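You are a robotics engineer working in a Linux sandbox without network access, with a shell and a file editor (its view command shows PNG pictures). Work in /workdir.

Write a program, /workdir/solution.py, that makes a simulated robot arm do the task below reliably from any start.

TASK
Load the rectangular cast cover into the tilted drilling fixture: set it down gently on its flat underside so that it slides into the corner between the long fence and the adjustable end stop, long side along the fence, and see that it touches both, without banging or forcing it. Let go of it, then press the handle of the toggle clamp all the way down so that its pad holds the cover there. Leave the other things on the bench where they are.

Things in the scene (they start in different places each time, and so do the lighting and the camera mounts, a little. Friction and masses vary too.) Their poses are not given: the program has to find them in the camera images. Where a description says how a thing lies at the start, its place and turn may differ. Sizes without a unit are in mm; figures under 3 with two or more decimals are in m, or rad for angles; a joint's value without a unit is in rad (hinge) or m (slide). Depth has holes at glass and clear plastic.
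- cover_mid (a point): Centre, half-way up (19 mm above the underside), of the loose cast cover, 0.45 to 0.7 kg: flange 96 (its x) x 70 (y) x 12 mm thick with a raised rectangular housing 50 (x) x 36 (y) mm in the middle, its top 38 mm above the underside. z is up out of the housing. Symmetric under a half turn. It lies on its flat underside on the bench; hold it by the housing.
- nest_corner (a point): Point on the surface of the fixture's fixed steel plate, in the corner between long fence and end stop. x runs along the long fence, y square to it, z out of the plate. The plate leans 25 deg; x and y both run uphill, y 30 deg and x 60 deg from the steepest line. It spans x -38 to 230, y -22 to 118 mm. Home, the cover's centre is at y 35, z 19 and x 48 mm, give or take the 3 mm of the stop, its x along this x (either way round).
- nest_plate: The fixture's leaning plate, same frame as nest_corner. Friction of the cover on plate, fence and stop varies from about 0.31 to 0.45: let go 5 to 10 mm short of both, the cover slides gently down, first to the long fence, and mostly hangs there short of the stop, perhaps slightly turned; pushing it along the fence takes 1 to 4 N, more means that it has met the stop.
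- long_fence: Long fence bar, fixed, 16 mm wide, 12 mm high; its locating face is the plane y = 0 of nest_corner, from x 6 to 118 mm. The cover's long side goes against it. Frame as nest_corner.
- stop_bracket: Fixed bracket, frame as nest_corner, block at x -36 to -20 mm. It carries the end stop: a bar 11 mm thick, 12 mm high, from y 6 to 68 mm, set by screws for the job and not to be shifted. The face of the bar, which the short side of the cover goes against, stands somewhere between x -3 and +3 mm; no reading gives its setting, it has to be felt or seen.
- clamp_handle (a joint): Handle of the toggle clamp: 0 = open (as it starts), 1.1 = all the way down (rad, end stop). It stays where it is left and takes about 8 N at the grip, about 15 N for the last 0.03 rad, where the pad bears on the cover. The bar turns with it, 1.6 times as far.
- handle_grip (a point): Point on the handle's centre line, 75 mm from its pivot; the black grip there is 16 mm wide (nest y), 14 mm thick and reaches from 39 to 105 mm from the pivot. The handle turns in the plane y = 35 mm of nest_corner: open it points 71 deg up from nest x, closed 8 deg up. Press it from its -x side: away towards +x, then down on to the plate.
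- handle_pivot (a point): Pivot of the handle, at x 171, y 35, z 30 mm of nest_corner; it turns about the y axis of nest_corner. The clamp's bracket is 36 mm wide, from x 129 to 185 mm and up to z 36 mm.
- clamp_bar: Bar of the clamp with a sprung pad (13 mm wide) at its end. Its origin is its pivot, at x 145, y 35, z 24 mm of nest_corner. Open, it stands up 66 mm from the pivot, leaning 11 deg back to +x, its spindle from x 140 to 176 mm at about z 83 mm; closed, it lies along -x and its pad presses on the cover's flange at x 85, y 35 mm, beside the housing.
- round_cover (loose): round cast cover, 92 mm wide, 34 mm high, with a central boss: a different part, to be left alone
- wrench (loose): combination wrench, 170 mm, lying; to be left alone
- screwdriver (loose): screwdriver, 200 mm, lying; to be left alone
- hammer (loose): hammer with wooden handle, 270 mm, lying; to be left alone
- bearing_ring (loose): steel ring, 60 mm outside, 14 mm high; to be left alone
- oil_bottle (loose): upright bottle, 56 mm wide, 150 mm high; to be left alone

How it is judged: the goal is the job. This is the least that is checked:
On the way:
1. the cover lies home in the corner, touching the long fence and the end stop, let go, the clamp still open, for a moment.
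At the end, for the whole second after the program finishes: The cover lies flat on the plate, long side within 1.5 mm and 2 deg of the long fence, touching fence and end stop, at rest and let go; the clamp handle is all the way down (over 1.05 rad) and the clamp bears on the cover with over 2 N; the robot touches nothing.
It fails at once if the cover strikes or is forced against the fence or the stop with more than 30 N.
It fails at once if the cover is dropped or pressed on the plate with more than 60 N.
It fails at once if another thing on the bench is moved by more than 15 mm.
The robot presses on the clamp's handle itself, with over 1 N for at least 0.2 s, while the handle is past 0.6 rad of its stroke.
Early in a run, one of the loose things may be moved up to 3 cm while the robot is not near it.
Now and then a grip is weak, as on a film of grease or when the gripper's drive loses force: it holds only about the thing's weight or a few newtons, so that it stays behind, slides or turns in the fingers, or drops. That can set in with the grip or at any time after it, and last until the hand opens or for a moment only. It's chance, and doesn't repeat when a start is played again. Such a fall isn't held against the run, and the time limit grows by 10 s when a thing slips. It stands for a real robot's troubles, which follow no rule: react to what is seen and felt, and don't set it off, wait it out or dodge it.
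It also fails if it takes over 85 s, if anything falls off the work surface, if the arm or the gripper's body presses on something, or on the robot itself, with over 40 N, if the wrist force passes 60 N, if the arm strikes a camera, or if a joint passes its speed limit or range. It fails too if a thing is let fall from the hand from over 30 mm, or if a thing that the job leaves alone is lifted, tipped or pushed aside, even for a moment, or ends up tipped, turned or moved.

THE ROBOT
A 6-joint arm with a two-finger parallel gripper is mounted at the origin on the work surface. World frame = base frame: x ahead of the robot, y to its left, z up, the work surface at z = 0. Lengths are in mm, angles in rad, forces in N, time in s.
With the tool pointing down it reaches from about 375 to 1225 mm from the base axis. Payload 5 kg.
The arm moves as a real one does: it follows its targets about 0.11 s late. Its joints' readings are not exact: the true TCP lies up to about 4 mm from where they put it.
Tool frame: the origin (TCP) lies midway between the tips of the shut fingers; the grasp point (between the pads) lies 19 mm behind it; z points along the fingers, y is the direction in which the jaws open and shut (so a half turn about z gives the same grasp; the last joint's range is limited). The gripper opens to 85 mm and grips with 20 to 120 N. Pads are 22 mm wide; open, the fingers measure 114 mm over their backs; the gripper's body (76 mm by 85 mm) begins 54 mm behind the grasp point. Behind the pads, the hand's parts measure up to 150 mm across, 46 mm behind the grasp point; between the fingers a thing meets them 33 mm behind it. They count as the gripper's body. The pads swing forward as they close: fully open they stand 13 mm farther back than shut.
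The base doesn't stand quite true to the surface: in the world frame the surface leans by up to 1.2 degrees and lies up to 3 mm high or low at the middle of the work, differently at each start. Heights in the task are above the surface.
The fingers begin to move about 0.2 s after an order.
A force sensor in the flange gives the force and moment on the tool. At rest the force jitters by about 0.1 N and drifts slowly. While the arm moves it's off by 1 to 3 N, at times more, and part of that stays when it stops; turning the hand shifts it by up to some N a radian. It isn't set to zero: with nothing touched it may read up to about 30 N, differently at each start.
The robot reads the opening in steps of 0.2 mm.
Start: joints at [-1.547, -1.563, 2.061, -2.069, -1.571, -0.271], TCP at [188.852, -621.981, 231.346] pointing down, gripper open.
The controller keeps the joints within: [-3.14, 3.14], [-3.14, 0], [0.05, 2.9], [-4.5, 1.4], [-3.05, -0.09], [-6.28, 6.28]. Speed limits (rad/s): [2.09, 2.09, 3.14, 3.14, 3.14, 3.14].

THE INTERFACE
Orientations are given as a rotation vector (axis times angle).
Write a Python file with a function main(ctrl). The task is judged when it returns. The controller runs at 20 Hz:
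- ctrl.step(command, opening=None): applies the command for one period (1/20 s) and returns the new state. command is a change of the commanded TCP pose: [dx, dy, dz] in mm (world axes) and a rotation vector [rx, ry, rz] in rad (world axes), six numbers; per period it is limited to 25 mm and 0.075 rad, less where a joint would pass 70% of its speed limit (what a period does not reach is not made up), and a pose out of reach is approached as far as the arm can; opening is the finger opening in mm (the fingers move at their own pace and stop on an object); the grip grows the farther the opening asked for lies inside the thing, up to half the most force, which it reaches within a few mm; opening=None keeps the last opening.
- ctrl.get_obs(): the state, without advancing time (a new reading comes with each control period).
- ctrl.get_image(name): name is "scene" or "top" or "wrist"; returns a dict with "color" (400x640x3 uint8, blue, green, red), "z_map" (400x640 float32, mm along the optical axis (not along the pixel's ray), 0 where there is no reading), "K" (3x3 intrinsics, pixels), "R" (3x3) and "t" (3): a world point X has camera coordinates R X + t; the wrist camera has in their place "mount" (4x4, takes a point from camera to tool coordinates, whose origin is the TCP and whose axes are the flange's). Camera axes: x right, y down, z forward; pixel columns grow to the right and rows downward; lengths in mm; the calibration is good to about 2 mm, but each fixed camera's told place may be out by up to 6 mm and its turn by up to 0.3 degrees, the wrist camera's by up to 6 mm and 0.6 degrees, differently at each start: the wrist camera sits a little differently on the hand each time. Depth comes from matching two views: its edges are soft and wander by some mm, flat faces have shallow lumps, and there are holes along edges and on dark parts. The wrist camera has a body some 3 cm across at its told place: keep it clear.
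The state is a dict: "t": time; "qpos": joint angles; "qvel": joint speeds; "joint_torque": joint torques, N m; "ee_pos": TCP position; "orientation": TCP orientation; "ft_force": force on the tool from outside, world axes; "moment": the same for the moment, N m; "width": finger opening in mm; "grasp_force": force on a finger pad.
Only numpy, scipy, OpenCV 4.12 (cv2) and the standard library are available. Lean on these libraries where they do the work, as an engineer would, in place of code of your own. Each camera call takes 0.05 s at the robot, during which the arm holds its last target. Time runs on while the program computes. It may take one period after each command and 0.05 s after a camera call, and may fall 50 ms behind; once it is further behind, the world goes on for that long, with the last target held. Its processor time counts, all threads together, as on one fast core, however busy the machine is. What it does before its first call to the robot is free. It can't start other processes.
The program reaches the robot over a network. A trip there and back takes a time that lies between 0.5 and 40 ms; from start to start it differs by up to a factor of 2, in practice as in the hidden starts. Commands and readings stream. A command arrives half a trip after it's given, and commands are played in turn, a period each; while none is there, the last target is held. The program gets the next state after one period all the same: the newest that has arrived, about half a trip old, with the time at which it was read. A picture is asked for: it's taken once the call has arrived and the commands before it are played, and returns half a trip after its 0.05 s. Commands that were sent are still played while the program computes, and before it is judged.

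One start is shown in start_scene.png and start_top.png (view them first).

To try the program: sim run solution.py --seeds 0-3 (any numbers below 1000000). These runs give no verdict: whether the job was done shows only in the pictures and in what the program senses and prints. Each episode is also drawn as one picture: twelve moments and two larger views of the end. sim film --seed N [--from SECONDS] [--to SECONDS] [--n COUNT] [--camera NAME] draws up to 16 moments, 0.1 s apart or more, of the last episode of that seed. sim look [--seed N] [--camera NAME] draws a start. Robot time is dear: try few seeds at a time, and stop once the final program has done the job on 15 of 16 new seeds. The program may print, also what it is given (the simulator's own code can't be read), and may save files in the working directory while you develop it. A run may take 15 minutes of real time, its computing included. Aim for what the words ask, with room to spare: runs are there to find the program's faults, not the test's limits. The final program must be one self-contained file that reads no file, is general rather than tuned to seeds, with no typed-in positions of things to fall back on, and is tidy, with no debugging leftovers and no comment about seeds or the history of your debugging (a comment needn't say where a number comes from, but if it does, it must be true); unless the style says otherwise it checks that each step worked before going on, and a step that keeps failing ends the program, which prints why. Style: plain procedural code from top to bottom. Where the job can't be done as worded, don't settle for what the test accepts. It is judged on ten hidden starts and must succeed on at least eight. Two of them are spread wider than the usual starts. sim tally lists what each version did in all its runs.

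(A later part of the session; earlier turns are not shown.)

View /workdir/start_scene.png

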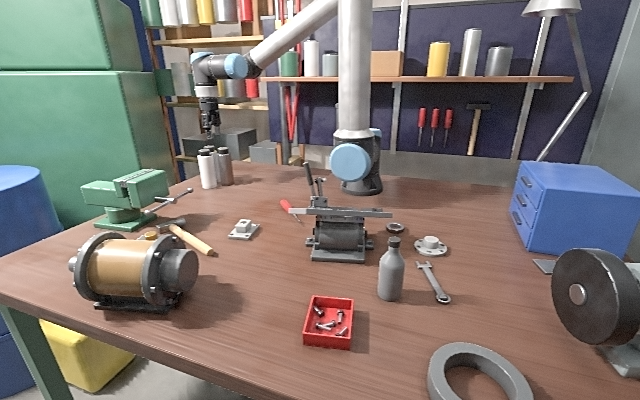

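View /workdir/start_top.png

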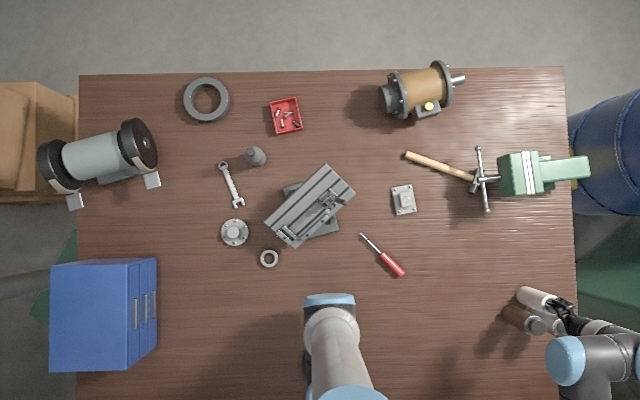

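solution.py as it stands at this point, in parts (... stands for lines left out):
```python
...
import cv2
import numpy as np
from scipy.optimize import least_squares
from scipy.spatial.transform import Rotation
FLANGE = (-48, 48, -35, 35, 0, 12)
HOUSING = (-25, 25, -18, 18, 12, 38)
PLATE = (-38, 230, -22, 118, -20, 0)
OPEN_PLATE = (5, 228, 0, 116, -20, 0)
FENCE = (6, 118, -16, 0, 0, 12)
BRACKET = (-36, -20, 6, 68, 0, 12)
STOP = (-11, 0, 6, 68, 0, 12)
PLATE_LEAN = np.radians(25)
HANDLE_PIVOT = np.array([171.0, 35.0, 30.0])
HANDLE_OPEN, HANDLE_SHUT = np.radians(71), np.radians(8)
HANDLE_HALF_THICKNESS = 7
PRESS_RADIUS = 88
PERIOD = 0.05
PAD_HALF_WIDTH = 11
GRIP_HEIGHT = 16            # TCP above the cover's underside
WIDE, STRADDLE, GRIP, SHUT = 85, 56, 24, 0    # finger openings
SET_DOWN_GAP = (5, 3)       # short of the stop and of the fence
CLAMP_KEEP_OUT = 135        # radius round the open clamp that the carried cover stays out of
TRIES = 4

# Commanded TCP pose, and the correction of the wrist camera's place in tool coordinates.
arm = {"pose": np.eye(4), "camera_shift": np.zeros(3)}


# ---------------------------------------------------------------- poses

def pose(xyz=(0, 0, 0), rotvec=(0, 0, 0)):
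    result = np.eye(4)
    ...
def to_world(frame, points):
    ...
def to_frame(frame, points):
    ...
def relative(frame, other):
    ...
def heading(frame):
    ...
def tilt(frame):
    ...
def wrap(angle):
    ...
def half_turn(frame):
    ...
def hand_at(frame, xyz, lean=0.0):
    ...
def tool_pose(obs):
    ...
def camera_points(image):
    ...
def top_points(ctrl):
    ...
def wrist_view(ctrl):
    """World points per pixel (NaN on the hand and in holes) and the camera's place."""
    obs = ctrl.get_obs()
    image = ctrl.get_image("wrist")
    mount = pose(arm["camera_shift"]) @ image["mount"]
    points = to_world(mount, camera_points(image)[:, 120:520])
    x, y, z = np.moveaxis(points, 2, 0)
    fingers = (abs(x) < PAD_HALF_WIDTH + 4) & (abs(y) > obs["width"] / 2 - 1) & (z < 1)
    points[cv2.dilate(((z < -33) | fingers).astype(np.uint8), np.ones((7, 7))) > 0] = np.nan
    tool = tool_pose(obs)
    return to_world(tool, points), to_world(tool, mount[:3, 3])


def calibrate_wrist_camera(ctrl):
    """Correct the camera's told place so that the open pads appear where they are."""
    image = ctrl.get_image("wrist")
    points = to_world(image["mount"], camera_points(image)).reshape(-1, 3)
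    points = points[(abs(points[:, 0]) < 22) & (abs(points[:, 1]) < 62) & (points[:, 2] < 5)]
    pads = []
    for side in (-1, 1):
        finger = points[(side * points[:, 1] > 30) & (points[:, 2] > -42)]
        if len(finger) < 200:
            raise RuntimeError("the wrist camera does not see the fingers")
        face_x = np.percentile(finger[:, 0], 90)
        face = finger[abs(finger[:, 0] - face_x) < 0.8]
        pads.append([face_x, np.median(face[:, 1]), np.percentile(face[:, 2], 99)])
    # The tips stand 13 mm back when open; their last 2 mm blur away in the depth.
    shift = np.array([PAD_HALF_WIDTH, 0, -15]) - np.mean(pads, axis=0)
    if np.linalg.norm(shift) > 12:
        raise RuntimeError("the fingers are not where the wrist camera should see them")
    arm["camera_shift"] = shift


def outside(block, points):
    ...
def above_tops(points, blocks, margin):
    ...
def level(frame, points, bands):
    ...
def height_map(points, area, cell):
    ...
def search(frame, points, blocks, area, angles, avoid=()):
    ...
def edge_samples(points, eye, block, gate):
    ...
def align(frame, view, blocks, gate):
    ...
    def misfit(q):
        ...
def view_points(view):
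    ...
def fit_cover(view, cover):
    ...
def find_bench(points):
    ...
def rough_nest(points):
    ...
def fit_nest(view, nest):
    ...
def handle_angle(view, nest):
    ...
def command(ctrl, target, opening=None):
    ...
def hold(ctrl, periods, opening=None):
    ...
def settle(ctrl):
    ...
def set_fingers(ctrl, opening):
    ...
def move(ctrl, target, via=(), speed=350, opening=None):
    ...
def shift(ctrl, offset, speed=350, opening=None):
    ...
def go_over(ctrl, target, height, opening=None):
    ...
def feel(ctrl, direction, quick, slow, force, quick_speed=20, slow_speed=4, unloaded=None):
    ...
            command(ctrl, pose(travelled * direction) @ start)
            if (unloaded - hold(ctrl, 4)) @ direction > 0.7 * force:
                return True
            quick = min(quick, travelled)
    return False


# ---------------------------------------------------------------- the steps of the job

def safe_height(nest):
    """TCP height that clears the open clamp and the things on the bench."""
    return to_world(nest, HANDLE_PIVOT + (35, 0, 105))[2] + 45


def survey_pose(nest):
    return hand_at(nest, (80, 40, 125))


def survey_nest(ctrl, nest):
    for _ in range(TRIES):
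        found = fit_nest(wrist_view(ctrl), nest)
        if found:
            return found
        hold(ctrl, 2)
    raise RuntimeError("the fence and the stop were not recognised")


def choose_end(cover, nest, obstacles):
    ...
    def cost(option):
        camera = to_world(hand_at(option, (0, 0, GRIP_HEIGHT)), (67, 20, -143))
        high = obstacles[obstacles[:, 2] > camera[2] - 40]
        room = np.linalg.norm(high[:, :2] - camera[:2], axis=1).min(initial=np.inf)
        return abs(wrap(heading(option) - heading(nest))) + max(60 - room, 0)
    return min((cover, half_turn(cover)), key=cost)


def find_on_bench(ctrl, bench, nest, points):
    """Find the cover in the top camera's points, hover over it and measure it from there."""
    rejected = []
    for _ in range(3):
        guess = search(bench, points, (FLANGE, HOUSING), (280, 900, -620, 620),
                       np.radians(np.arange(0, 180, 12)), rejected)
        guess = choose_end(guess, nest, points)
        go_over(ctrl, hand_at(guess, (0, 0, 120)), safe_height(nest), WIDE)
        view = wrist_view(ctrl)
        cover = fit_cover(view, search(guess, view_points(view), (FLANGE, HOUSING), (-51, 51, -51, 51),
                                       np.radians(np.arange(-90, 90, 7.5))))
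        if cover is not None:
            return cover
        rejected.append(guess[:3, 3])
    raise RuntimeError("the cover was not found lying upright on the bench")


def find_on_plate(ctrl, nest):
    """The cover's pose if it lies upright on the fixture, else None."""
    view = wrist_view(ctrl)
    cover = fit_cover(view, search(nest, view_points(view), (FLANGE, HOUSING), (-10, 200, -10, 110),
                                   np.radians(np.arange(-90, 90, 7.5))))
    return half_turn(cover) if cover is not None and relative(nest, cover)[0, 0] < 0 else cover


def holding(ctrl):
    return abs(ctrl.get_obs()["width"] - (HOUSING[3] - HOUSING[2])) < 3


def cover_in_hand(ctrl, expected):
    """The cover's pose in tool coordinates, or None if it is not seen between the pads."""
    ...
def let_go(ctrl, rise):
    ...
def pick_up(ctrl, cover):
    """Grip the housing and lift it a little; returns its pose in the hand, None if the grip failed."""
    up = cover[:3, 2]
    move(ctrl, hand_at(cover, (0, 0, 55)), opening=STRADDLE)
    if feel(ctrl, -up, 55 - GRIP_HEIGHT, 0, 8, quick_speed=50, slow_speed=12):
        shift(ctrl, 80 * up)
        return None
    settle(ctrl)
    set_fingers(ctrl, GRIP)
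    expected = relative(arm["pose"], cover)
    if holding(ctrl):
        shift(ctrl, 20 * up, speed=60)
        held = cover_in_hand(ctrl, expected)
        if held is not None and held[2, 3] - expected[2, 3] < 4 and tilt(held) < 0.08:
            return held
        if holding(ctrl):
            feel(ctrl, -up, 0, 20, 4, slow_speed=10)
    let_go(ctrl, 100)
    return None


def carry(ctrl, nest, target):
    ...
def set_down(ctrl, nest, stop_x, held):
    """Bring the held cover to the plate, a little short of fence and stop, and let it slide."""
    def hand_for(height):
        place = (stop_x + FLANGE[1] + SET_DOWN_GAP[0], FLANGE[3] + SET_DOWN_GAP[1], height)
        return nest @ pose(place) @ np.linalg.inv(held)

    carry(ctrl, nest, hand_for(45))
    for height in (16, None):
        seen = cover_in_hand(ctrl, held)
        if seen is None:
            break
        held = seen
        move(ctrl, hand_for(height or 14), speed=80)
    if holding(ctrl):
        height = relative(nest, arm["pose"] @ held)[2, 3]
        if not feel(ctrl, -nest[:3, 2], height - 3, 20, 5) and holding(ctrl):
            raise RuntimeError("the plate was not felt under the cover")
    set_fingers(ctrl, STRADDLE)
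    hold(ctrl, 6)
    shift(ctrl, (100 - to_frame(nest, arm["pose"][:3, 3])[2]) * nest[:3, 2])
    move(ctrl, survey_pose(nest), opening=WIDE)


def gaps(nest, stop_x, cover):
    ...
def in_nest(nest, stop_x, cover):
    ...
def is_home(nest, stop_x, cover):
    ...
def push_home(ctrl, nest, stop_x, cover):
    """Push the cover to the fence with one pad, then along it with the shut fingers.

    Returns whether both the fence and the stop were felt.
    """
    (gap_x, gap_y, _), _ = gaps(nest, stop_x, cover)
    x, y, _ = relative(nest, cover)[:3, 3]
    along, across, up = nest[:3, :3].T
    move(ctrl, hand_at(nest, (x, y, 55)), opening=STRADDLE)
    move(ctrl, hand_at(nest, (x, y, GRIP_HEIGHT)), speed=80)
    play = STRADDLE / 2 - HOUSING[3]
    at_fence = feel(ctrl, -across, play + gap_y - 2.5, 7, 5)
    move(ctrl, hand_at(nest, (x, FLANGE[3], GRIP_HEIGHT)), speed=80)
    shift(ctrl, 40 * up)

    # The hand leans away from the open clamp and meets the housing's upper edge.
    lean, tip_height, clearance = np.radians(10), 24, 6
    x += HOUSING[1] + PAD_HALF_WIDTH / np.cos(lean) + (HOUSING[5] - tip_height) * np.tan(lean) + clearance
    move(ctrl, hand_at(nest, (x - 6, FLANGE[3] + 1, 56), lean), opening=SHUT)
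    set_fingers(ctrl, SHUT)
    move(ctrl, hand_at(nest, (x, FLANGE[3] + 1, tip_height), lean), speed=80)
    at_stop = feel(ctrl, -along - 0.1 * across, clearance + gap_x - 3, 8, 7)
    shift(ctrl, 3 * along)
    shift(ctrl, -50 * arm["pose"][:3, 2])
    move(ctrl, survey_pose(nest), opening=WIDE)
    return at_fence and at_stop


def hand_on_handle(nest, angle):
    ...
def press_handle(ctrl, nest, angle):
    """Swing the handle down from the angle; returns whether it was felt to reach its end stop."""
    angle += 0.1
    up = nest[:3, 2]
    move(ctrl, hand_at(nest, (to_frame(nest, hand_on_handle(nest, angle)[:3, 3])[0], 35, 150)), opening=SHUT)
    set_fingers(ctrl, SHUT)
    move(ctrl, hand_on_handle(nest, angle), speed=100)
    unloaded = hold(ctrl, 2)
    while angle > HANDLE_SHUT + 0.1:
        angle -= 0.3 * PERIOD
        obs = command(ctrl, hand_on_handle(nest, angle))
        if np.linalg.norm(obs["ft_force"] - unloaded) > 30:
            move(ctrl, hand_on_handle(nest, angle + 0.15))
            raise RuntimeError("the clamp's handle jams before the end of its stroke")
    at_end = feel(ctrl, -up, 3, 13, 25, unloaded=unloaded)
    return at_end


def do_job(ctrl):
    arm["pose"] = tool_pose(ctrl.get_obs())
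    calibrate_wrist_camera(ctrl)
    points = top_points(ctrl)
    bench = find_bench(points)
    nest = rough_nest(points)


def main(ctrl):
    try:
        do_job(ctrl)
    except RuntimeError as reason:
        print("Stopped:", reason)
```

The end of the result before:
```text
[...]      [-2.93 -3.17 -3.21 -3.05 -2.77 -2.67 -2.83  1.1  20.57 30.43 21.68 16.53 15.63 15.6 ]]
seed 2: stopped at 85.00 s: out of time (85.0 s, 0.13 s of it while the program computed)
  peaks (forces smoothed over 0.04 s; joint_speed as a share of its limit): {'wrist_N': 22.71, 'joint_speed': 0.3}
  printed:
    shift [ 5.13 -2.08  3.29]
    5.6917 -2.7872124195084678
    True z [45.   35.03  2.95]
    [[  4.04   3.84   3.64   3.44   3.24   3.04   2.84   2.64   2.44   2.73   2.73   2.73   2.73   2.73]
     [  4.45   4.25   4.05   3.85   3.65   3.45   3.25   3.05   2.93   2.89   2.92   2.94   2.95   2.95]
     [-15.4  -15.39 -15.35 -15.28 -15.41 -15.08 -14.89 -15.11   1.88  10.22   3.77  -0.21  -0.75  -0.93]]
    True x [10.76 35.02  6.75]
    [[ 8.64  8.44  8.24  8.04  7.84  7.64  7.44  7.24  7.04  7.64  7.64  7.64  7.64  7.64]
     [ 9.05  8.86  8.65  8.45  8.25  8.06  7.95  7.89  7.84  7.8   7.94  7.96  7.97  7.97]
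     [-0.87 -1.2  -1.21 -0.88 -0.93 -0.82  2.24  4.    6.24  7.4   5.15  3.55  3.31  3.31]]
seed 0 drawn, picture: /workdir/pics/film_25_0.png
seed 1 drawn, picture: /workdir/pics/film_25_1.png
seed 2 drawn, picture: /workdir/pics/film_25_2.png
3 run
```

```bash
cd /workdir; python3 - <<'E'
import re
s=open('solution.py').read()
s=s.replace("""    # The tips stand 13 mm back when open; their last 2 mm blur away in the depth.
    shift = np.array([PAD_HALF_WIDTH, 0, -15]) - np.mean(pads, axis=0)
    if np.linalg.norm(shift) > 12:""","""    # The tips stand 13 mm back when open, and the depth loses their last 5 mm.
    correction = np.array([PAD_HALF_WIDTH, 0, -18]) - np.mean(pads, axis=0)
    if np.linalg.norm(correction) > 13:""").replace('arm["camera_shift"] = shift','arm["camera_shift"] = correction')
a=s.index("def feel(");b=s.index("# ---------------------------------------------------------------- the steps")
s=s[:a]+'''def feel(ctrl, direction, force, approach, search, unloaded=None):
    """Advance until the force resists; returns whether it did.

    `approach` and `search` are (distance, speed): the stretch that should be free, and the
    slow one after it in which the contact is expected.
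    """
    direction = direction / np.linalg.norm(direction)
    if unloaded is None:
        unloaded = hold(ctrl, 2)
    start = arm["pose"]
    free, travelled = approach[0], 0.0
    while travelled < approach[0] + search[0]:
        travelled += PERIOD * np.clip(5 * (free - travelled), search[1], approach[1])
        obs = command(ctrl, pose(travelled * direction) @ start)
        if (unloaded - obs["ft_force"]) @ direction > force:
            early = travelled < free
            # Take back the travel that the arm has not yet made.
            travelled = min(travelled, (obs["ee_pos"] - start[:3, 3]) @ direction)
            command(ctrl, pose(travelled * direction) @ start)
            hold(ctrl, 3)
            if not early:
                return True
            free = -np.inf
    return False


'''+s[b:]
s=s.replace("search, unloaded=None","creep, unloaded=None").replace("`search` are","`creep` are").replace("search[0]","creep[0]").replace("search[1]","creep[1]")
s=s.replace("feel(ctrl, -up, 55 - GRIP_HEIGHT, 0, 8, quick_speed=50, slow_speed=12)","feel(ctrl, -up, 8, (55 - GRIP_HEIGHT, 45), (0, 8))")
s=s.replace("feel(ctrl, -up, 0, 20, 4, slow_speed=10)","feel(ctrl, -up, 4, (0, 4), (20, 4))")
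s=s.replace("feel(ctrl, -nest[:3, 2], height - 3, 20, 5)","feel(ctrl, -nest[:3, 2], 4, (height - 2, 4), (10, 1.5))")
s=s.replace("feel(ctrl, -across, play + gap_y - 2.5, 7, 5)","feel(ctrl, -across, 5, (play + gap_y - 2.5, 15), (7, 3))")
s=s.replace("feel(ctrl, -along - 0.1 * across, clearance + gap_x - 3, 8, 7)","feel(ctrl, -along - 0.1 * across, 7, (clearance + gap_x - 2.5, 8), (8, 3))")
s=s.replace("""    at_end = feel(ctrl, -up, 3, 13, 25, unloaded=unloaded)
    return at_end
""","""    at_end = feel(ctrl, -up, 24, (4, 12), (12, 2.5), unloaded)
    shift(ctrl, 40 * up)
    move(ctrl, hand_at(nest, (200, 35, 150)), opening=WIDE)
    return at_end
""")
s=s.replace("""    for height in (16, None):
        seen = cover_in_hand(ctrl, held)
        if seen is None:
            break
        held = seen
        move(ctrl, hand_for(height or 14), speed=80)
""","""    for height in (18, 14):
        seen = cover_in_hand(ctrl, held)
        if seen is None:
            break
        held = seen
        move(ctrl, hand_for(height), speed=80)
""")
a=s.index("def find_on_bench(");b=s.index("def holding(")
s=s[:a]+'''def find_near(ctrl, frame, area):
    """The upright cover's pose from a wrist view, on the frame's plane and within the area, or None."""
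    view = wrist_view(ctrl)
    angles = np.radians(np.arange(-90, 90, 7.5))
    cover = fit_cover(view, search(frame, view_points(view), (FLANGE, HOUSING), area, angles))
    return half_turn(cover) if cover is not None and relative(frame, cover)[0, 0] < 0 else cover


def find_on_bench(ctrl, bench, nest, points):
    """Find the cover in the top camera's points, hover over it and measure it from there."""
    rejected = []
    for _ in range(3):
        guess = search(bench, points, (FLANGE, HOUSING), (280, 900, -620, 620),
                       np.radians(np.arange(0, 180, 12)), rejected)
        guess = choose_end(guess, nest, points)
        go_over(ctrl, hand_at(guess, (0, 0, 120)), safe_height(nest), WIDE)
        cover = find_near(ctrl, guess, NEAR)
        if cover is not None:
            return cover
        rejected.append(guess[:3, 3])
    raise RuntimeError("the cover was not found lying upright on the bench")


'''+s[b:]
s=s.replace("TRIES = 4\n","NEAR = (-51, 51, -51, 51)   # areas (x0, x1, y0, y1) in which to look for the cover\nON_PLATE = (-10, 200, -10, 110)\nTRIES = 4\n")
a=s.index("def do_job(");b=s.index("def main(")
s=s[:a]+'''def do_job(ctrl):
    arm["pose"] = home = tool_pose(ctrl.get_obs())
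    calibrate_wrist_camera(ctrl)
    points = top_points(ctrl)
    bench = find_bench(points)
    nest = rough_nest(points)
    go_over(ctrl, survey_pose(nest), safe_height(nest))
    nest, stop_x = survey_nest(ctrl, nest)
    cover = find_on_bench(ctrl, bench, nest, points)

    for _ in range(TRIES):
        held = pick_up(ctrl, cover)
        if held is None:
            print("The grip did not hold: looking for the cover again.")
            move(ctrl, hand_at(cover, (0, 0, 120)), opening=WIDE)
            cover = find_near(ctrl, cover, NEAR)
        else:
            set_down(ctrl, nest, stop_x, held)
            cover = find_near(ctrl, nest, ON_PLATE)
        if cover is None:
            print("The cover is lost: searching the bench.")
            go_over(ctrl, pose((0, 0, safe_height(nest) + 30 - home[2, 3])) @ home, safe_height(nest))
            cover = find_on_bench(ctrl, bench, nest, top_points(ctrl))
        elif in_nest(nest, stop_x, cover):
            break
    else:
        raise RuntimeError("the cover could not be brought into the nest")

    for _ in range(TRIES):
        felt = push_home(ctrl, nest, stop_x, cover)
        cover = find_near(ctrl, nest, ON_PLATE)
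        if cover is None or not in_nest(nest, stop_x, cover):
            raise RuntimeError("the cover no longer lies flat in the nest")
        if felt and is_home(nest, stop_x, cover):
            break
    else:
        raise RuntimeError("the cover does not come to touch both the fence and the stop")

    angle = HANDLE_OPEN
    for _ in range(TRIES):
        felt = press_handle(ctrl, nest, angle)
        angle = handle_angle(wrist_view(ctrl), nest)
        if angle is None:
            raise RuntimeError("the clamp's handle is not seen")
        if felt and angle < HANDLE_SHUT + 0.04:
            break
    else:
        raise RuntimeError("the clamp's handle does not go all the way down")

    move(ctrl, survey_pose(nest))
    cover = find_near(ctrl, nest, ON_PLATE)
    if cover is None or not is_home(nest, stop_x, cover):
        raise RuntimeError("the clamped cover is not seen to be home")
    print("Done: the cover is home and clamped.")


'''+s[b:]
open('solution.py','w').write(s)
E
cat > dbg_tail.py <<'E'

import pickle,time,functools
np.set_printoptions(precision=2,suppress=True,linewidth=170)
_G={'log':[],'views':[],'ev':[]}
def _fmt(r):
    if isinstance(r,np.ndarray) and r.shape==(4,4): return '%s rot%s'%(r[:3,3],Rotation.from_matrix(r[:3,:3]).as_euler('xyz',degrees=True))
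    if isinstance(r,tuple): return ' | '.join(map(_fmt,r))
    return str(r)
def _wrap(name):
    f=globals()[name]
    def g(*a,**k):
        n0=len(_G['log']);r=f(*a,**k);t=_G['c'].get_obs()['t'];x=''
        if name=='survey_nest': _G['nest']=r
        if name=='find_near' and r is not None and 'nest' in _G and a[2]==ON_PLATE: x='GAPS %s %.2fdeg'%(gaps(*_G['nest'],r)[0],np.degrees(gaps(*_G['nest'],r)[1]))
        if name=='feel':
            d=a[1]/np.linalg.norm(a[1]);L=_G['log'][n0:];F=np.array([o['ft_force'] for p,o in L]);f0=(F[0]-F)@d
            x='trav %.1f of %.1f peak %.1f |F| %.1f last %s'%((L[-1][1]['ee_pos']-L[0][1]['ee_pos'])@d,a[3][0],f0.max(),np.linalg.norm(F-F[0],axis=1).max(),f0[-9:].round(1))
        print('%5.1f %s %s %s'%(t,name,'' if x.startswith('GAPS') else _fmt(r),x));_G['ev'].append((name,n0,len(_G['log']),len(_G['views']),r));return r
    globals()[name]=g
for _n in 'survey_nest find_near cover_in_hand feel handle_angle carry'.split(): _wrap(_n)
_main=main
def main(ctrl):
    class W:
        def step(s,c,o=None): r=ctrl.step(c,o);_G['log'].append((arm['pose'].copy(),r));return r
        def get_obs(s): return ctrl.get_obs()
        def get_image(s,n): o=ctrl.get_obs();r=ctrl.get_image(n);_G['views'].append((n,r,o));return r
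    _G['c']=W()
    try: _main(_G['c'])
    finally:
        fn='/workdir/d/r_%d.pkl'%(time.time_ns()//1000%10**10);print(fn,arm['camera_shift']);del _G['c'];_G['shift']=arm['camera_shift']
        pickle.dump(_G,open(fn,'wb'))
E
cat solution.py dbg_tail.py > dbg.py; sim run dbg.py --seeds 0
```

```text
seed 0: ran (59.08 s, 0.11 s of it while the program computed)
  peaks (forces smoothed over 0.04 s; joint_speed as a share of its limit): {'wrist_N': 26.96, 'joint_speed': 0.58}
  printed:
      5.6 survey_nest [510.72  80.13  85.21] rot[ 21.68 -11.84 -79.18] | 0.7001356140728563 
      9.7 find_near [ 463.32 -251.09    1.49] rot[  -0.82   -0.09 -162.48] 
     11.8 feel False trav 38.3 of 39.0 peak 1.0 |F| 1.5 last [-0.  -0.9 -1.  -0.3  0.3  0.7  0.5  0.2 -0.2]
     13.8 cover_in_hand None 
     14.2 feel True trav 0.2 of 0.0 peak 8.7 |F| 9.8 last [ 0.  -0.1  0.3  3.1  7.6  8.7  7.7  5.4  4.7]
    The grip did not hold: looking for the cover again.
     16.1 find_near [ 462.81 -250.39    1.57] rot[  -0.91   -0.11 -162.38] 
     18.1 feel False trav 38.3 of 39.0 peak 1.1 |F| 1.5 last [ 0.2 -0.2  0.3  0.   0.1  0.7  0.4  0.9  0.6]
     20.1 cover_in_hand [-0.02 -0.01 16.07] rot[ 180.      0.08 -179.86] 
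     25.3 carry None 
     25.4 cover_in_hand [ 0.07 -0.05 16.05] rot[ 179.95    0.07 -179.65] 
     26.7 cover_in_hand [ 0.05 -0.04 16.06] rot[ 179.97    0.09 -179.8 ] 
     32.2 feel True trav 13.5 of 12.0 peak 8.0 |F| 8.4 last [0.7 0.9 2.  3.1 4.3 5.7 7.  7.8 8. ]
     34.5 find_near  GAPS [ 4.11 -0.12  0.12] -0.12deg
     38.1 feel True trav 8.9 of 7.4 peak 6.2 |F| 6.7 last [0.7 2.3 3.4 4.4 5.2 6.2 4.1 1.6 1. ]
     44.0 feel True trav 10.6 of 7.6 peak 8.6 |F| 8.6 last [3.2 4.5 5.7 6.7 7.8 8.6 6.7 5.  4.4]
     45.9 find_near  GAPS [ 0.06 -0.14  0.12] 0.06deg
     55.3 feel True trav 11.3 of 4.0 peak 19.3 |F| 20.3 last [ 6.5  6.5 10.  13.3 16.6 19.3  8.  -2.3 -3.4]
     56.8 handle_angle 0.13086857935384805 
     57.7 find_near  GAPS [ 0.05 -0.11  0.14] -0.00deg
    Done: the cover is home and clamped.
    /workdir/d/r_1755061602.pkl [ 4.26 -3.2   1.81]
seed 0 drawn, picture: /workdir/pics/film_26_0.png
1 run
```

View /workdir/pics/film_26_0.png

```bash
cd /workdir; cat > v.py <<'E'
import sys,pickle
from solution import *
np.set_printoptions(precision=2,suppress=True,linewidth=170)
G=pickle.load(open(sys.argv[1],'rb'))
ims=[cv2.putText(cv2.resize(r['color'],(480,300)),'%.1f'%o['t'],(5,20),0,.6,(0,255,0),2) for n,r,o in G['views'][2:]]
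while len(ims)%3: ims.append(ims[0]*0)
cv2.imwrite('m.png',np.vstack([np.hstack(ims[i:i+3]) for i in range(0,len(ims),3)]))
if len(sys.argv)>2:
  nest=G['nest'][0]
  for a,b,k in np.array(sys.argv[2:],float).reshape(-1,3):
    L=[(p,o) for p,o in G['log'] if a<=o['t']<=b];f0=L[0][1]['ft_force']
    for p,o in L[::int(k)]: print('%.2f'%o['t'],to_frame(nest,p[:3,3]),to_frame(nest,o['ee_pos']),(o['ft_force']-f0)@nest[:3,:3],o['width'],round(o['grasp_force'],1))
E
python3 v.py d/r_1755061602.pkl 11.8 14.3 2 18.1 20.2 3 47.5 53.5 3 53.5 55.4 1
```

View /workdir/m.png

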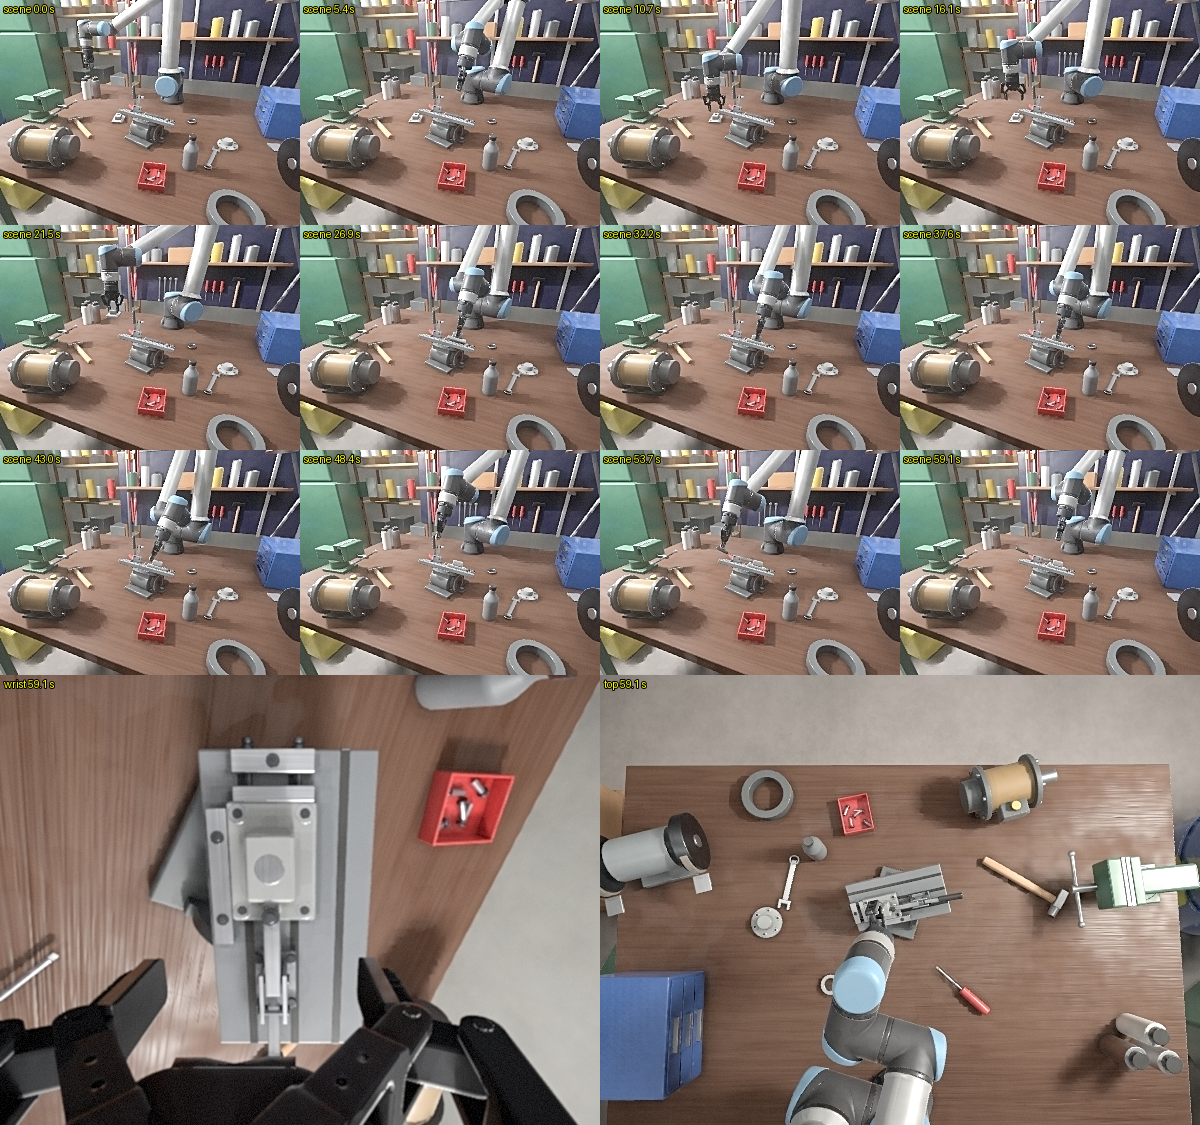

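```text
11.84 [ 295.96 -149.59  -82.06] [ 296.06 -149.41  -81.61] [0. 0. 0.] 55.944 0.0
11.94 [ 295.96 -149.59  -82.06] [ 295.95 -149.57  -82.  ] [-0.47  0.56 -0.13] 55.944 0.0
12.04 [ 295.96 -149.59  -82.06] [ 295.95 -149.59  -82.06] [-0.21  0.4  -0.07] 55.944 0.0
12.14 [ 295.96 -149.59  -82.06] [ 295.95 -149.59  -82.07] [-0.27  0.38 -0.25] 55.944 0.0
12.24 [ 295.96 -149.59  -82.06] [ 295.96 -149.58  -82.07] [-0.3   0.33 -0.4 ] 43.956 0.0
12.34 [ 295.96 -149.59  -82.06] [ 296.3  -149.34  -81.94] [-0.71  1.19  5.7 ] 34.854000000000006 60.3
12.44 [ 295.96 -149.59  -82.06] [ 296.29 -149.34  -81.94] [-0.61  2.17  7.2 ] 34.854000000000006 60.6
12.54 [ 296.3  -149.01  -80.63] [ 296.26 -149.36  -81.86] [ 0.01  0.15 -2.5 ] 34.854000000000006 59.6
12.64 [ 297.24 -147.46  -76.77] [ 296.02 -149.2   -80.59] [-1.73 -1.83 -4.27] 34.854000000000006 52.6
12.74 [ 298.46 -145.44  -71.72] [ 296.82 -147.84  -77.13] [-1.78 -1.41 -3.12] 35.076 38.8
12.84 [ 299.58 -143.57  -67.08] [ 297.96 -145.92  -72.42] [-1.95 -1.64 -2.35] 35.076 31.9
12.94 [ 300.24 -142.47  -64.32] [ 299.12 -144.04  -67.9 ] [-1.61 -1.1  -1.98] 35.076 24.6
13.04 [ 300.33 -142.32  -63.95] [ 299.84 -142.86  -65.04] [-1.44 -1.03 -2.94] 33.966 39.6
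13.14 [ 300.33 -142.32  -63.95] [ 300.07 -142.51  -64.17] [-1.14 -1.04 -3.23] 33.300000000000004 40.2
13.24 [ 300.33 -142.32  -63.95] [ 300.13 -142.45  -64.04] [-0.83 -1.09 -3.75] 33.078 40.2
13.34 [ 300.33 -142.32  -63.95] [ 300.14 -142.45  -64.03] [-0.93 -1.12 -3.49] 33.078 40.2
13.44 [ 300.33 -142.32  -63.95] [ 300.14 -142.45  -64.03] [-0.91 -1.2  -3.53] 33.078 40.2
13.54 [ 300.33 -142.32  -63.95] [ 300.14 -142.45  -64.03] [-0.73 -1.2  -3.39] 33.078 40.2
13.64 [ 300.33 -142.32  -63.95] [ 300.14 -142.45  -64.03] [-0.72 -1.09 -3.68] 33.078 40.3
13.81 [ 300.33 -142.32  -63.95] [ 300.14 -142.45  -64.03] [-0.89 -1.22 -3.42] 33.078 40.2
13.91 [ 300.29 -142.39  -64.13] [ 300.14 -142.45  -64.03] [-0.79 -0.97 -3.21] 33.078 40.3
14.01 [ 300.2  -142.54  -64.5 ] [ 300.15 -142.47  -64.16] [-2.21 -0.15  4.87] 33.078 41.8
14.11 [ 300.27 -142.42  -64.21] [ 300.12 -142.46  -64.3 ] [-2.84  0.63  4.82] 33.078 43.5
14.21 [ 300.27 -142.42  -64.21] [ 300.12 -142.45  -64.24] [-2.12  0.28  1.52] 33.078 42.8
18.12 [ 295.23 -149.84  -81.71] [ 295.42 -149.52  -80.9 ] [0. 0. 0.] 55.944 0.0
18.27 [ 295.23 -149.84  -81.71] [ 295.23 -149.83  -81.65] [ 0.06 -0.77 -0.26] 55.944 0.0
18.42 [ 295.23 -149.84  -81.71] [ 295.23 -149.84  -81.71] [ 0.4  -0.65 -0.3 ] 55.944 0.0
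18.57 [ 295.23 -149.84  -81.71] [ 295.23 -149.83  -81.71] [ 0.33 -0.65 -0.16] 43.956 0.0
18.72 [ 295.23 -149.84  -81.71] [ 295.58 -149.59  -81.58] [0.2  1.22 7.18] 34.854000000000006 60.5
18.87 [ 295.58 -149.26  -80.28] [ 295.54 -149.59  -81.5 ] [ 0.69 -0.89 -3.02] 34.854000000000006 59.9
19.02 [ 297.12 -146.72  -73.95] [ 295.44 -148.99  -78.8 ] [-0.85 -3.35 -6.82] 34.854000000000006 60.3
19.17 [ 298.88 -143.82  -66.74] [ 297.13 -146.27  -72.12] [-1.56 -3.1  -5.83] 34.854000000000006 60.3
19.32 [ 299.64 -142.56  -63.61] [ 298.74 -143.68  -65.91] [-1.1  -3.55 -5.88] 34.854000000000006 60.3
19.47 [ 299.64 -142.56  -63.61] [ 299.23 -142.87  -63.89] [-1.31 -3.27 -6.16] 34.854000000000006 60.3
19.62 [ 299.64 -142.56  -63.61] [ 299.19 -142.87  -63.76] [-1.48 -2.64 -6.23] 34.854000000000006 60.3
19.77 [ 299.64 -142.56  -63.61] [ 299.18 -142.87  -63.76] [-1.5  -2.6  -6.23] 34.854000000000006 60.3
19.92 [ 299.64 -142.56  -63.61] [ 299.18 -142.88  -63.77] [-1.46 -2.67 -6.29] 34.854000000000006 60.3
20.12 [ 299.98 -141.96  -62.09] [ 299.18 -142.87  -63.74] [-1.46 -2.82 -6.51] 34.854000000000006 60.3
47.51 [173.39  35.   126.83] [173.48  35.14 136.83] [0. 0. 0.] 0.0 0.0
47.66 [173.39  35.   117.92] [173.38  34.97 124.2 ] [ 0.13 -0.47 -0.55] 0.0 0.0
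47.81 [173.39  35.   117.26] [173.3   34.84 117.87] [-0.    0.14 -0.73] 0.0 0.0
47.96 [173.39  35.   117.26] [173.37  34.96 117.27] [-0.6   0.6  -0.09] 0.0 0.0
48.11 [176.    35.   116.82] [173.81  34.97 117.18] [-0.9  -0.01 -0.54] 0.0 0.0
48.26 [179.89  35.   116.01] [177.01  35.   116.59] [-0.52 -0.21 -0.03] 0.0 0.0
48.41 [183.74  35.   115.03] [180.87  35.   115.76] [-1.29  0.66 -0.65] 0.0 0.0
48.56 [187.54  35.   113.87] [184.49  35.   114.7 ] [-6.52 -0.8   5.39] -0.0 3.5
48.71 [191.28  35.   112.55] [188.26  35.04 113.55] [-5.73 -0.89  5.76] -0.0 3.5
48.86 [194.96  35.   111.06] [192.03  35.05 112.22] [-5.3  -1.49  6.52] -0.0 3.4
49.01 [198.58  35.   109.4 ] [195.75  35.07 110.72] [-4.5  -1.29  7.11] -0.0 3.4
49.16 [202.11  35.   107.59] [199.4   35.08 109.05] [-4.72 -2.61  7.62] -0.0 3.4
49.31 [205.56  35.   105.62] [202.98  35.1  107.23] [-3.92 -2.    8.26] -0.0 3.4
49.46 [208.91  35.   103.49] [206.47  35.11 105.25] [-2.98 -2.95  8.09] -0.0 3.4
49.61 [212.17  35.   101.21] [209.86  35.13 103.12] [-2.92 -2.47  8.84] -0.0 3.3
49.76 [215.32  35.    98.8 ] [213.15  35.15 100.84] [-1.58 -3.3   9.23] -0.0 3.3
49.91 [218.36  35.    96.24] [216.32  35.18  98.41] [-1.36 -2.84  8.23] -0.0 3.2
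50.06 [221.28  35.    93.55] [219.37  35.2   95.84] [-1.75 -2.7   8.66] -0.0 3.3
50.21 [224.07  35.    90.72] [222.3   35.23  93.14] [-1.02 -2.99  9.16] -0.0 3.3
50.36 [226.74  35.    87.78] [225.12  35.25  90.31] [ 0.04 -2.6   8.78] -0.0 3.3
50.51 [229.27  35.    84.72] [227.81  35.28  87.37] [-0.12 -3.41  8.39] -0.0 3.3
50.66 [231.66  35.    81.55] [230.35  35.3   84.3 ] [ 0.29 -2.59  8.71] -0.0 3.3
50.81 [233.91  35.    78.27] [232.76  35.33  81.12] [ 0.9  -2.93  9.05] -0.0 3.2
50.96 [236.01  35.    74.9 ] [235.02  35.35  77.85] [ 2.07 -2.74  8.93] -0.0 3.2
51.11 [237.95  35.    71.43] [237.11  35.37  74.46] [ 2.47 -2.98  8.17] -0.0 3.2
51.26 [239.74  35.    67.89] [239.05  35.4   70.99] [ 2.14 -1.84  8.45] -0.0 3.2
51.41 [241.36  35.    64.26] [240.82  35.42  67.43] [ 2.66 -2.02  7.85] -0.0 3.2
51.56 [242.82  35.    60.57] [242.46  35.45  63.81] [ 3.31 -1.38  7.95] -0.0 3.2
51.71 [244.11  35.    56.81] [243.92  35.47  60.12] [ 4.31 -1.91  7.67] -0.0 3.2
51.86 [244.11  35.    55.01] [244.8   35.51  57.03] [ 4.37 -0.97  7.09] -0.0 3.1
52.01 [244.11  35.    53.74] [244.92  35.55  55.19] [ 5.08 -0.69  7.31] -0.0 3.1
52.16 [244.11  35.    53.2 ] [244.95  35.57  54.16] [ 4.63 -0.95  6.77] -0.0 3.1
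52.31 [244.11  35.    52.83] [244.96  35.58  53.67] [ 4.44 -0.93  6.4 ] -0.0 3.1
52.46 [244.11  35.    52.45] [244.97  35.59  53.3 ] [ 4.77 -0.84  6.87] -0.0 3.1
52.61 [244.11  35.    52.08] [244.98  35.59  52.92] [ 5.09 -0.59  6.74] -0.0 3.1
52.76 [244.11  35.    51.7 ] [244.98  35.6   52.55] [ 4.79 -0.36  6.49] -0.0 3.1
52.91 [244.11  35.    51.33] [244.98  35.6   52.18] [ 4.91 -0.26  6.63] -0.0 3.1
53.06 [244.11  35.    50.95] [244.99  35.61  51.81] [ 4.85 -0.04  6.87] -0.0 3.1
53.21 [244.11  35.    50.58] [244.99  35.61  51.43] [5.24 0.28 7.27] -0.0 3.1
53.36 [244.11  35.    50.2 ] [245.    35.61  51.06] [4.87 0.02 7.06] -0.0 3.1
53.51 [244.11  35.    49.83] [245.    35.61  50.68] [0. 0. 0.] -0.0 3.1
53.56 [244.11  35.    49.7 ] [245.01  35.61  50.56] [-0.21 -0.1  -0.16] -0.0 3.1
53.61 [244.11  35.    49.58] [245.01  35.62  50.44] [-0.17 -0.4   0.59] -0.0 3.4
53.66 [244.11  35.    49.45] [245.04  35.64  50.34] [-0.27 -0.68  1.43] -0.0 4.0
53.71 [244.11  35.    49.33] [245.07  35.65  50.24] [-0.21 -1.49  2.48] -0.0 4.5
53.76 [244.11  35.    49.2 ] [245.09  35.66  50.13] [-0.05 -1.67  2.62] -0.0 4.5
53.81 [244.11  35.    49.08] [245.11  35.67  50.02] [ 0.12 -1.82  2.79] -0.0 4.6
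53.86 [244.11  35.    48.95] [245.13  35.67  49.9 ] [ 0.47 -1.8   3.06] -0.0 4.7
53.91 [244.11  35.    48.83] [245.15  35.68  49.79] [ 0.69 -1.67  3.37] -0.0 4.8
53.96 [244.11  35.    48.7 ] [245.17  35.68  49.67] [ 0.94 -2.06  3.47] -0.0 4.8
54.01 [244.11  35.    48.58] [245.19  35.69  49.56] [ 0.99 -2.06  3.58] -0.0 4.9
54.06 [244.11  35.    48.45] [245.21  35.69  49.44] [ 1.17 -2.15  4.09] -0.0 5.0
54.11 [244.11  35.    48.33] [245.23  35.7   49.32] [ 1.43 -1.91  4.06] -0.0 5.0
54.16 [244.11  35.    48.2 ] [245.25  35.7   49.21] [ 1.49 -2.04  4.48] -0.0 5.1
54.21 [244.11  35.    48.08] [245.27  35.71  49.1 ] [ 1.81 -2.31  4.68] -0.0 5.2
54.26 [244.11  35.    47.95] [245.29  35.71  48.98] [ 2.13 -2.31  4.91] -0.0 5.3
54.31 [244.11  35.    47.83] [245.31  35.72  48.86] [ 1.98 -2.36  5.22] -0.0 5.3
54.36 [244.11  35.    47.7 ] [245.33  35.72  48.75] [ 1.84 -2.64  5.08] -0.0 5.4
54.41 [244.11  35.    47.58] [245.35  35.72  48.63] [ 2.01 -2.55  5.52] -0.0 5.5
54.46 [244.11  35.    47.45] [245.37  35.74  48.51] [ 1.86 -2.7   5.28] -0.0 5.6
54.51 [244.11  35.    47.33] [245.39  35.74  48.4 ] [ 2.41 -2.62  5.67] -0.0 5.6
54.56 [244.11  35.    47.2 ] [245.41  35.74  48.28] [ 2.39 -2.82  5.65] -0.0 5.7
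54.61 [244.11  35.    47.08] [245.43  35.75  48.17] [ 2.57 -2.97  5.87] -0.0 5.8
54.66 [244.11  35.    46.95] [245.45  35.75  48.05] [ 2.56 -3.29  5.98] -0.0 5.9
54.71 [244.11  35.    46.83] [245.47  35.76  47.94] [ 2.65 -3.41  6.15] -0.0 5.9
54.76 [244.11  35.    46.7 ] [245.49  35.76  47.82] [ 2.88 -3.38  6.34] -0.0 6.0
54.81 [244.11  35.    46.58] [245.51  35.77  47.7 ] [ 3.25 -3.48  6.65] -0.0 6.1
54.86 [244.11  35.    46.45] [245.53  35.78  47.59] [ 3.2  -3.64  6.67] -0.0 6.2
54.91 [244.11  35.    46.33] [245.54  35.78  47.47] [ 3.14 -3.9   6.7 ] -0.0 6.3
54.96 [244.11  35.    46.2 ] [245.58  35.8   47.37] [ 2.52 -4.8  10.21] -0.0 7.9
55.01 [244.11  35.    46.08] [245.61  35.83  47.29] [ 1.79 -6.1  13.46] -0.0 9.7
55.06 [244.11  35.    45.95] [245.64  35.86  47.23] [ 0.76 -7.3  16.79] -0.0 11.4
55.11 [244.11  35.    47.23] [245.66  35.89  47.18] [ 0.31 -7.85 19.55] -0.0 12.9
55.16 [244.11  35.    47.23] [245.63  35.79  47.39] [ 2.43 -5.5   8.22] -0.0 7.3
55.21 [244.11  35.    47.23] [245.33  35.67  47.61] [-1.75  0.02 -2.08] -0.0 2.5
55.26 [244.11  35.    47.23] [244.92  35.57  47.62] [-3.2   0.49 -3.15] -0.0 1.8
55.31 [244.11  35.    48.75] [244.72  35.49  47.63] [-3.51  1.32 -4.14] -0.0 1.6
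55.36 [244.11  35.    53.08] [244.43  35.25  47.95] [-5.51  0.02 -8.4 ] 0.0 0.0
```

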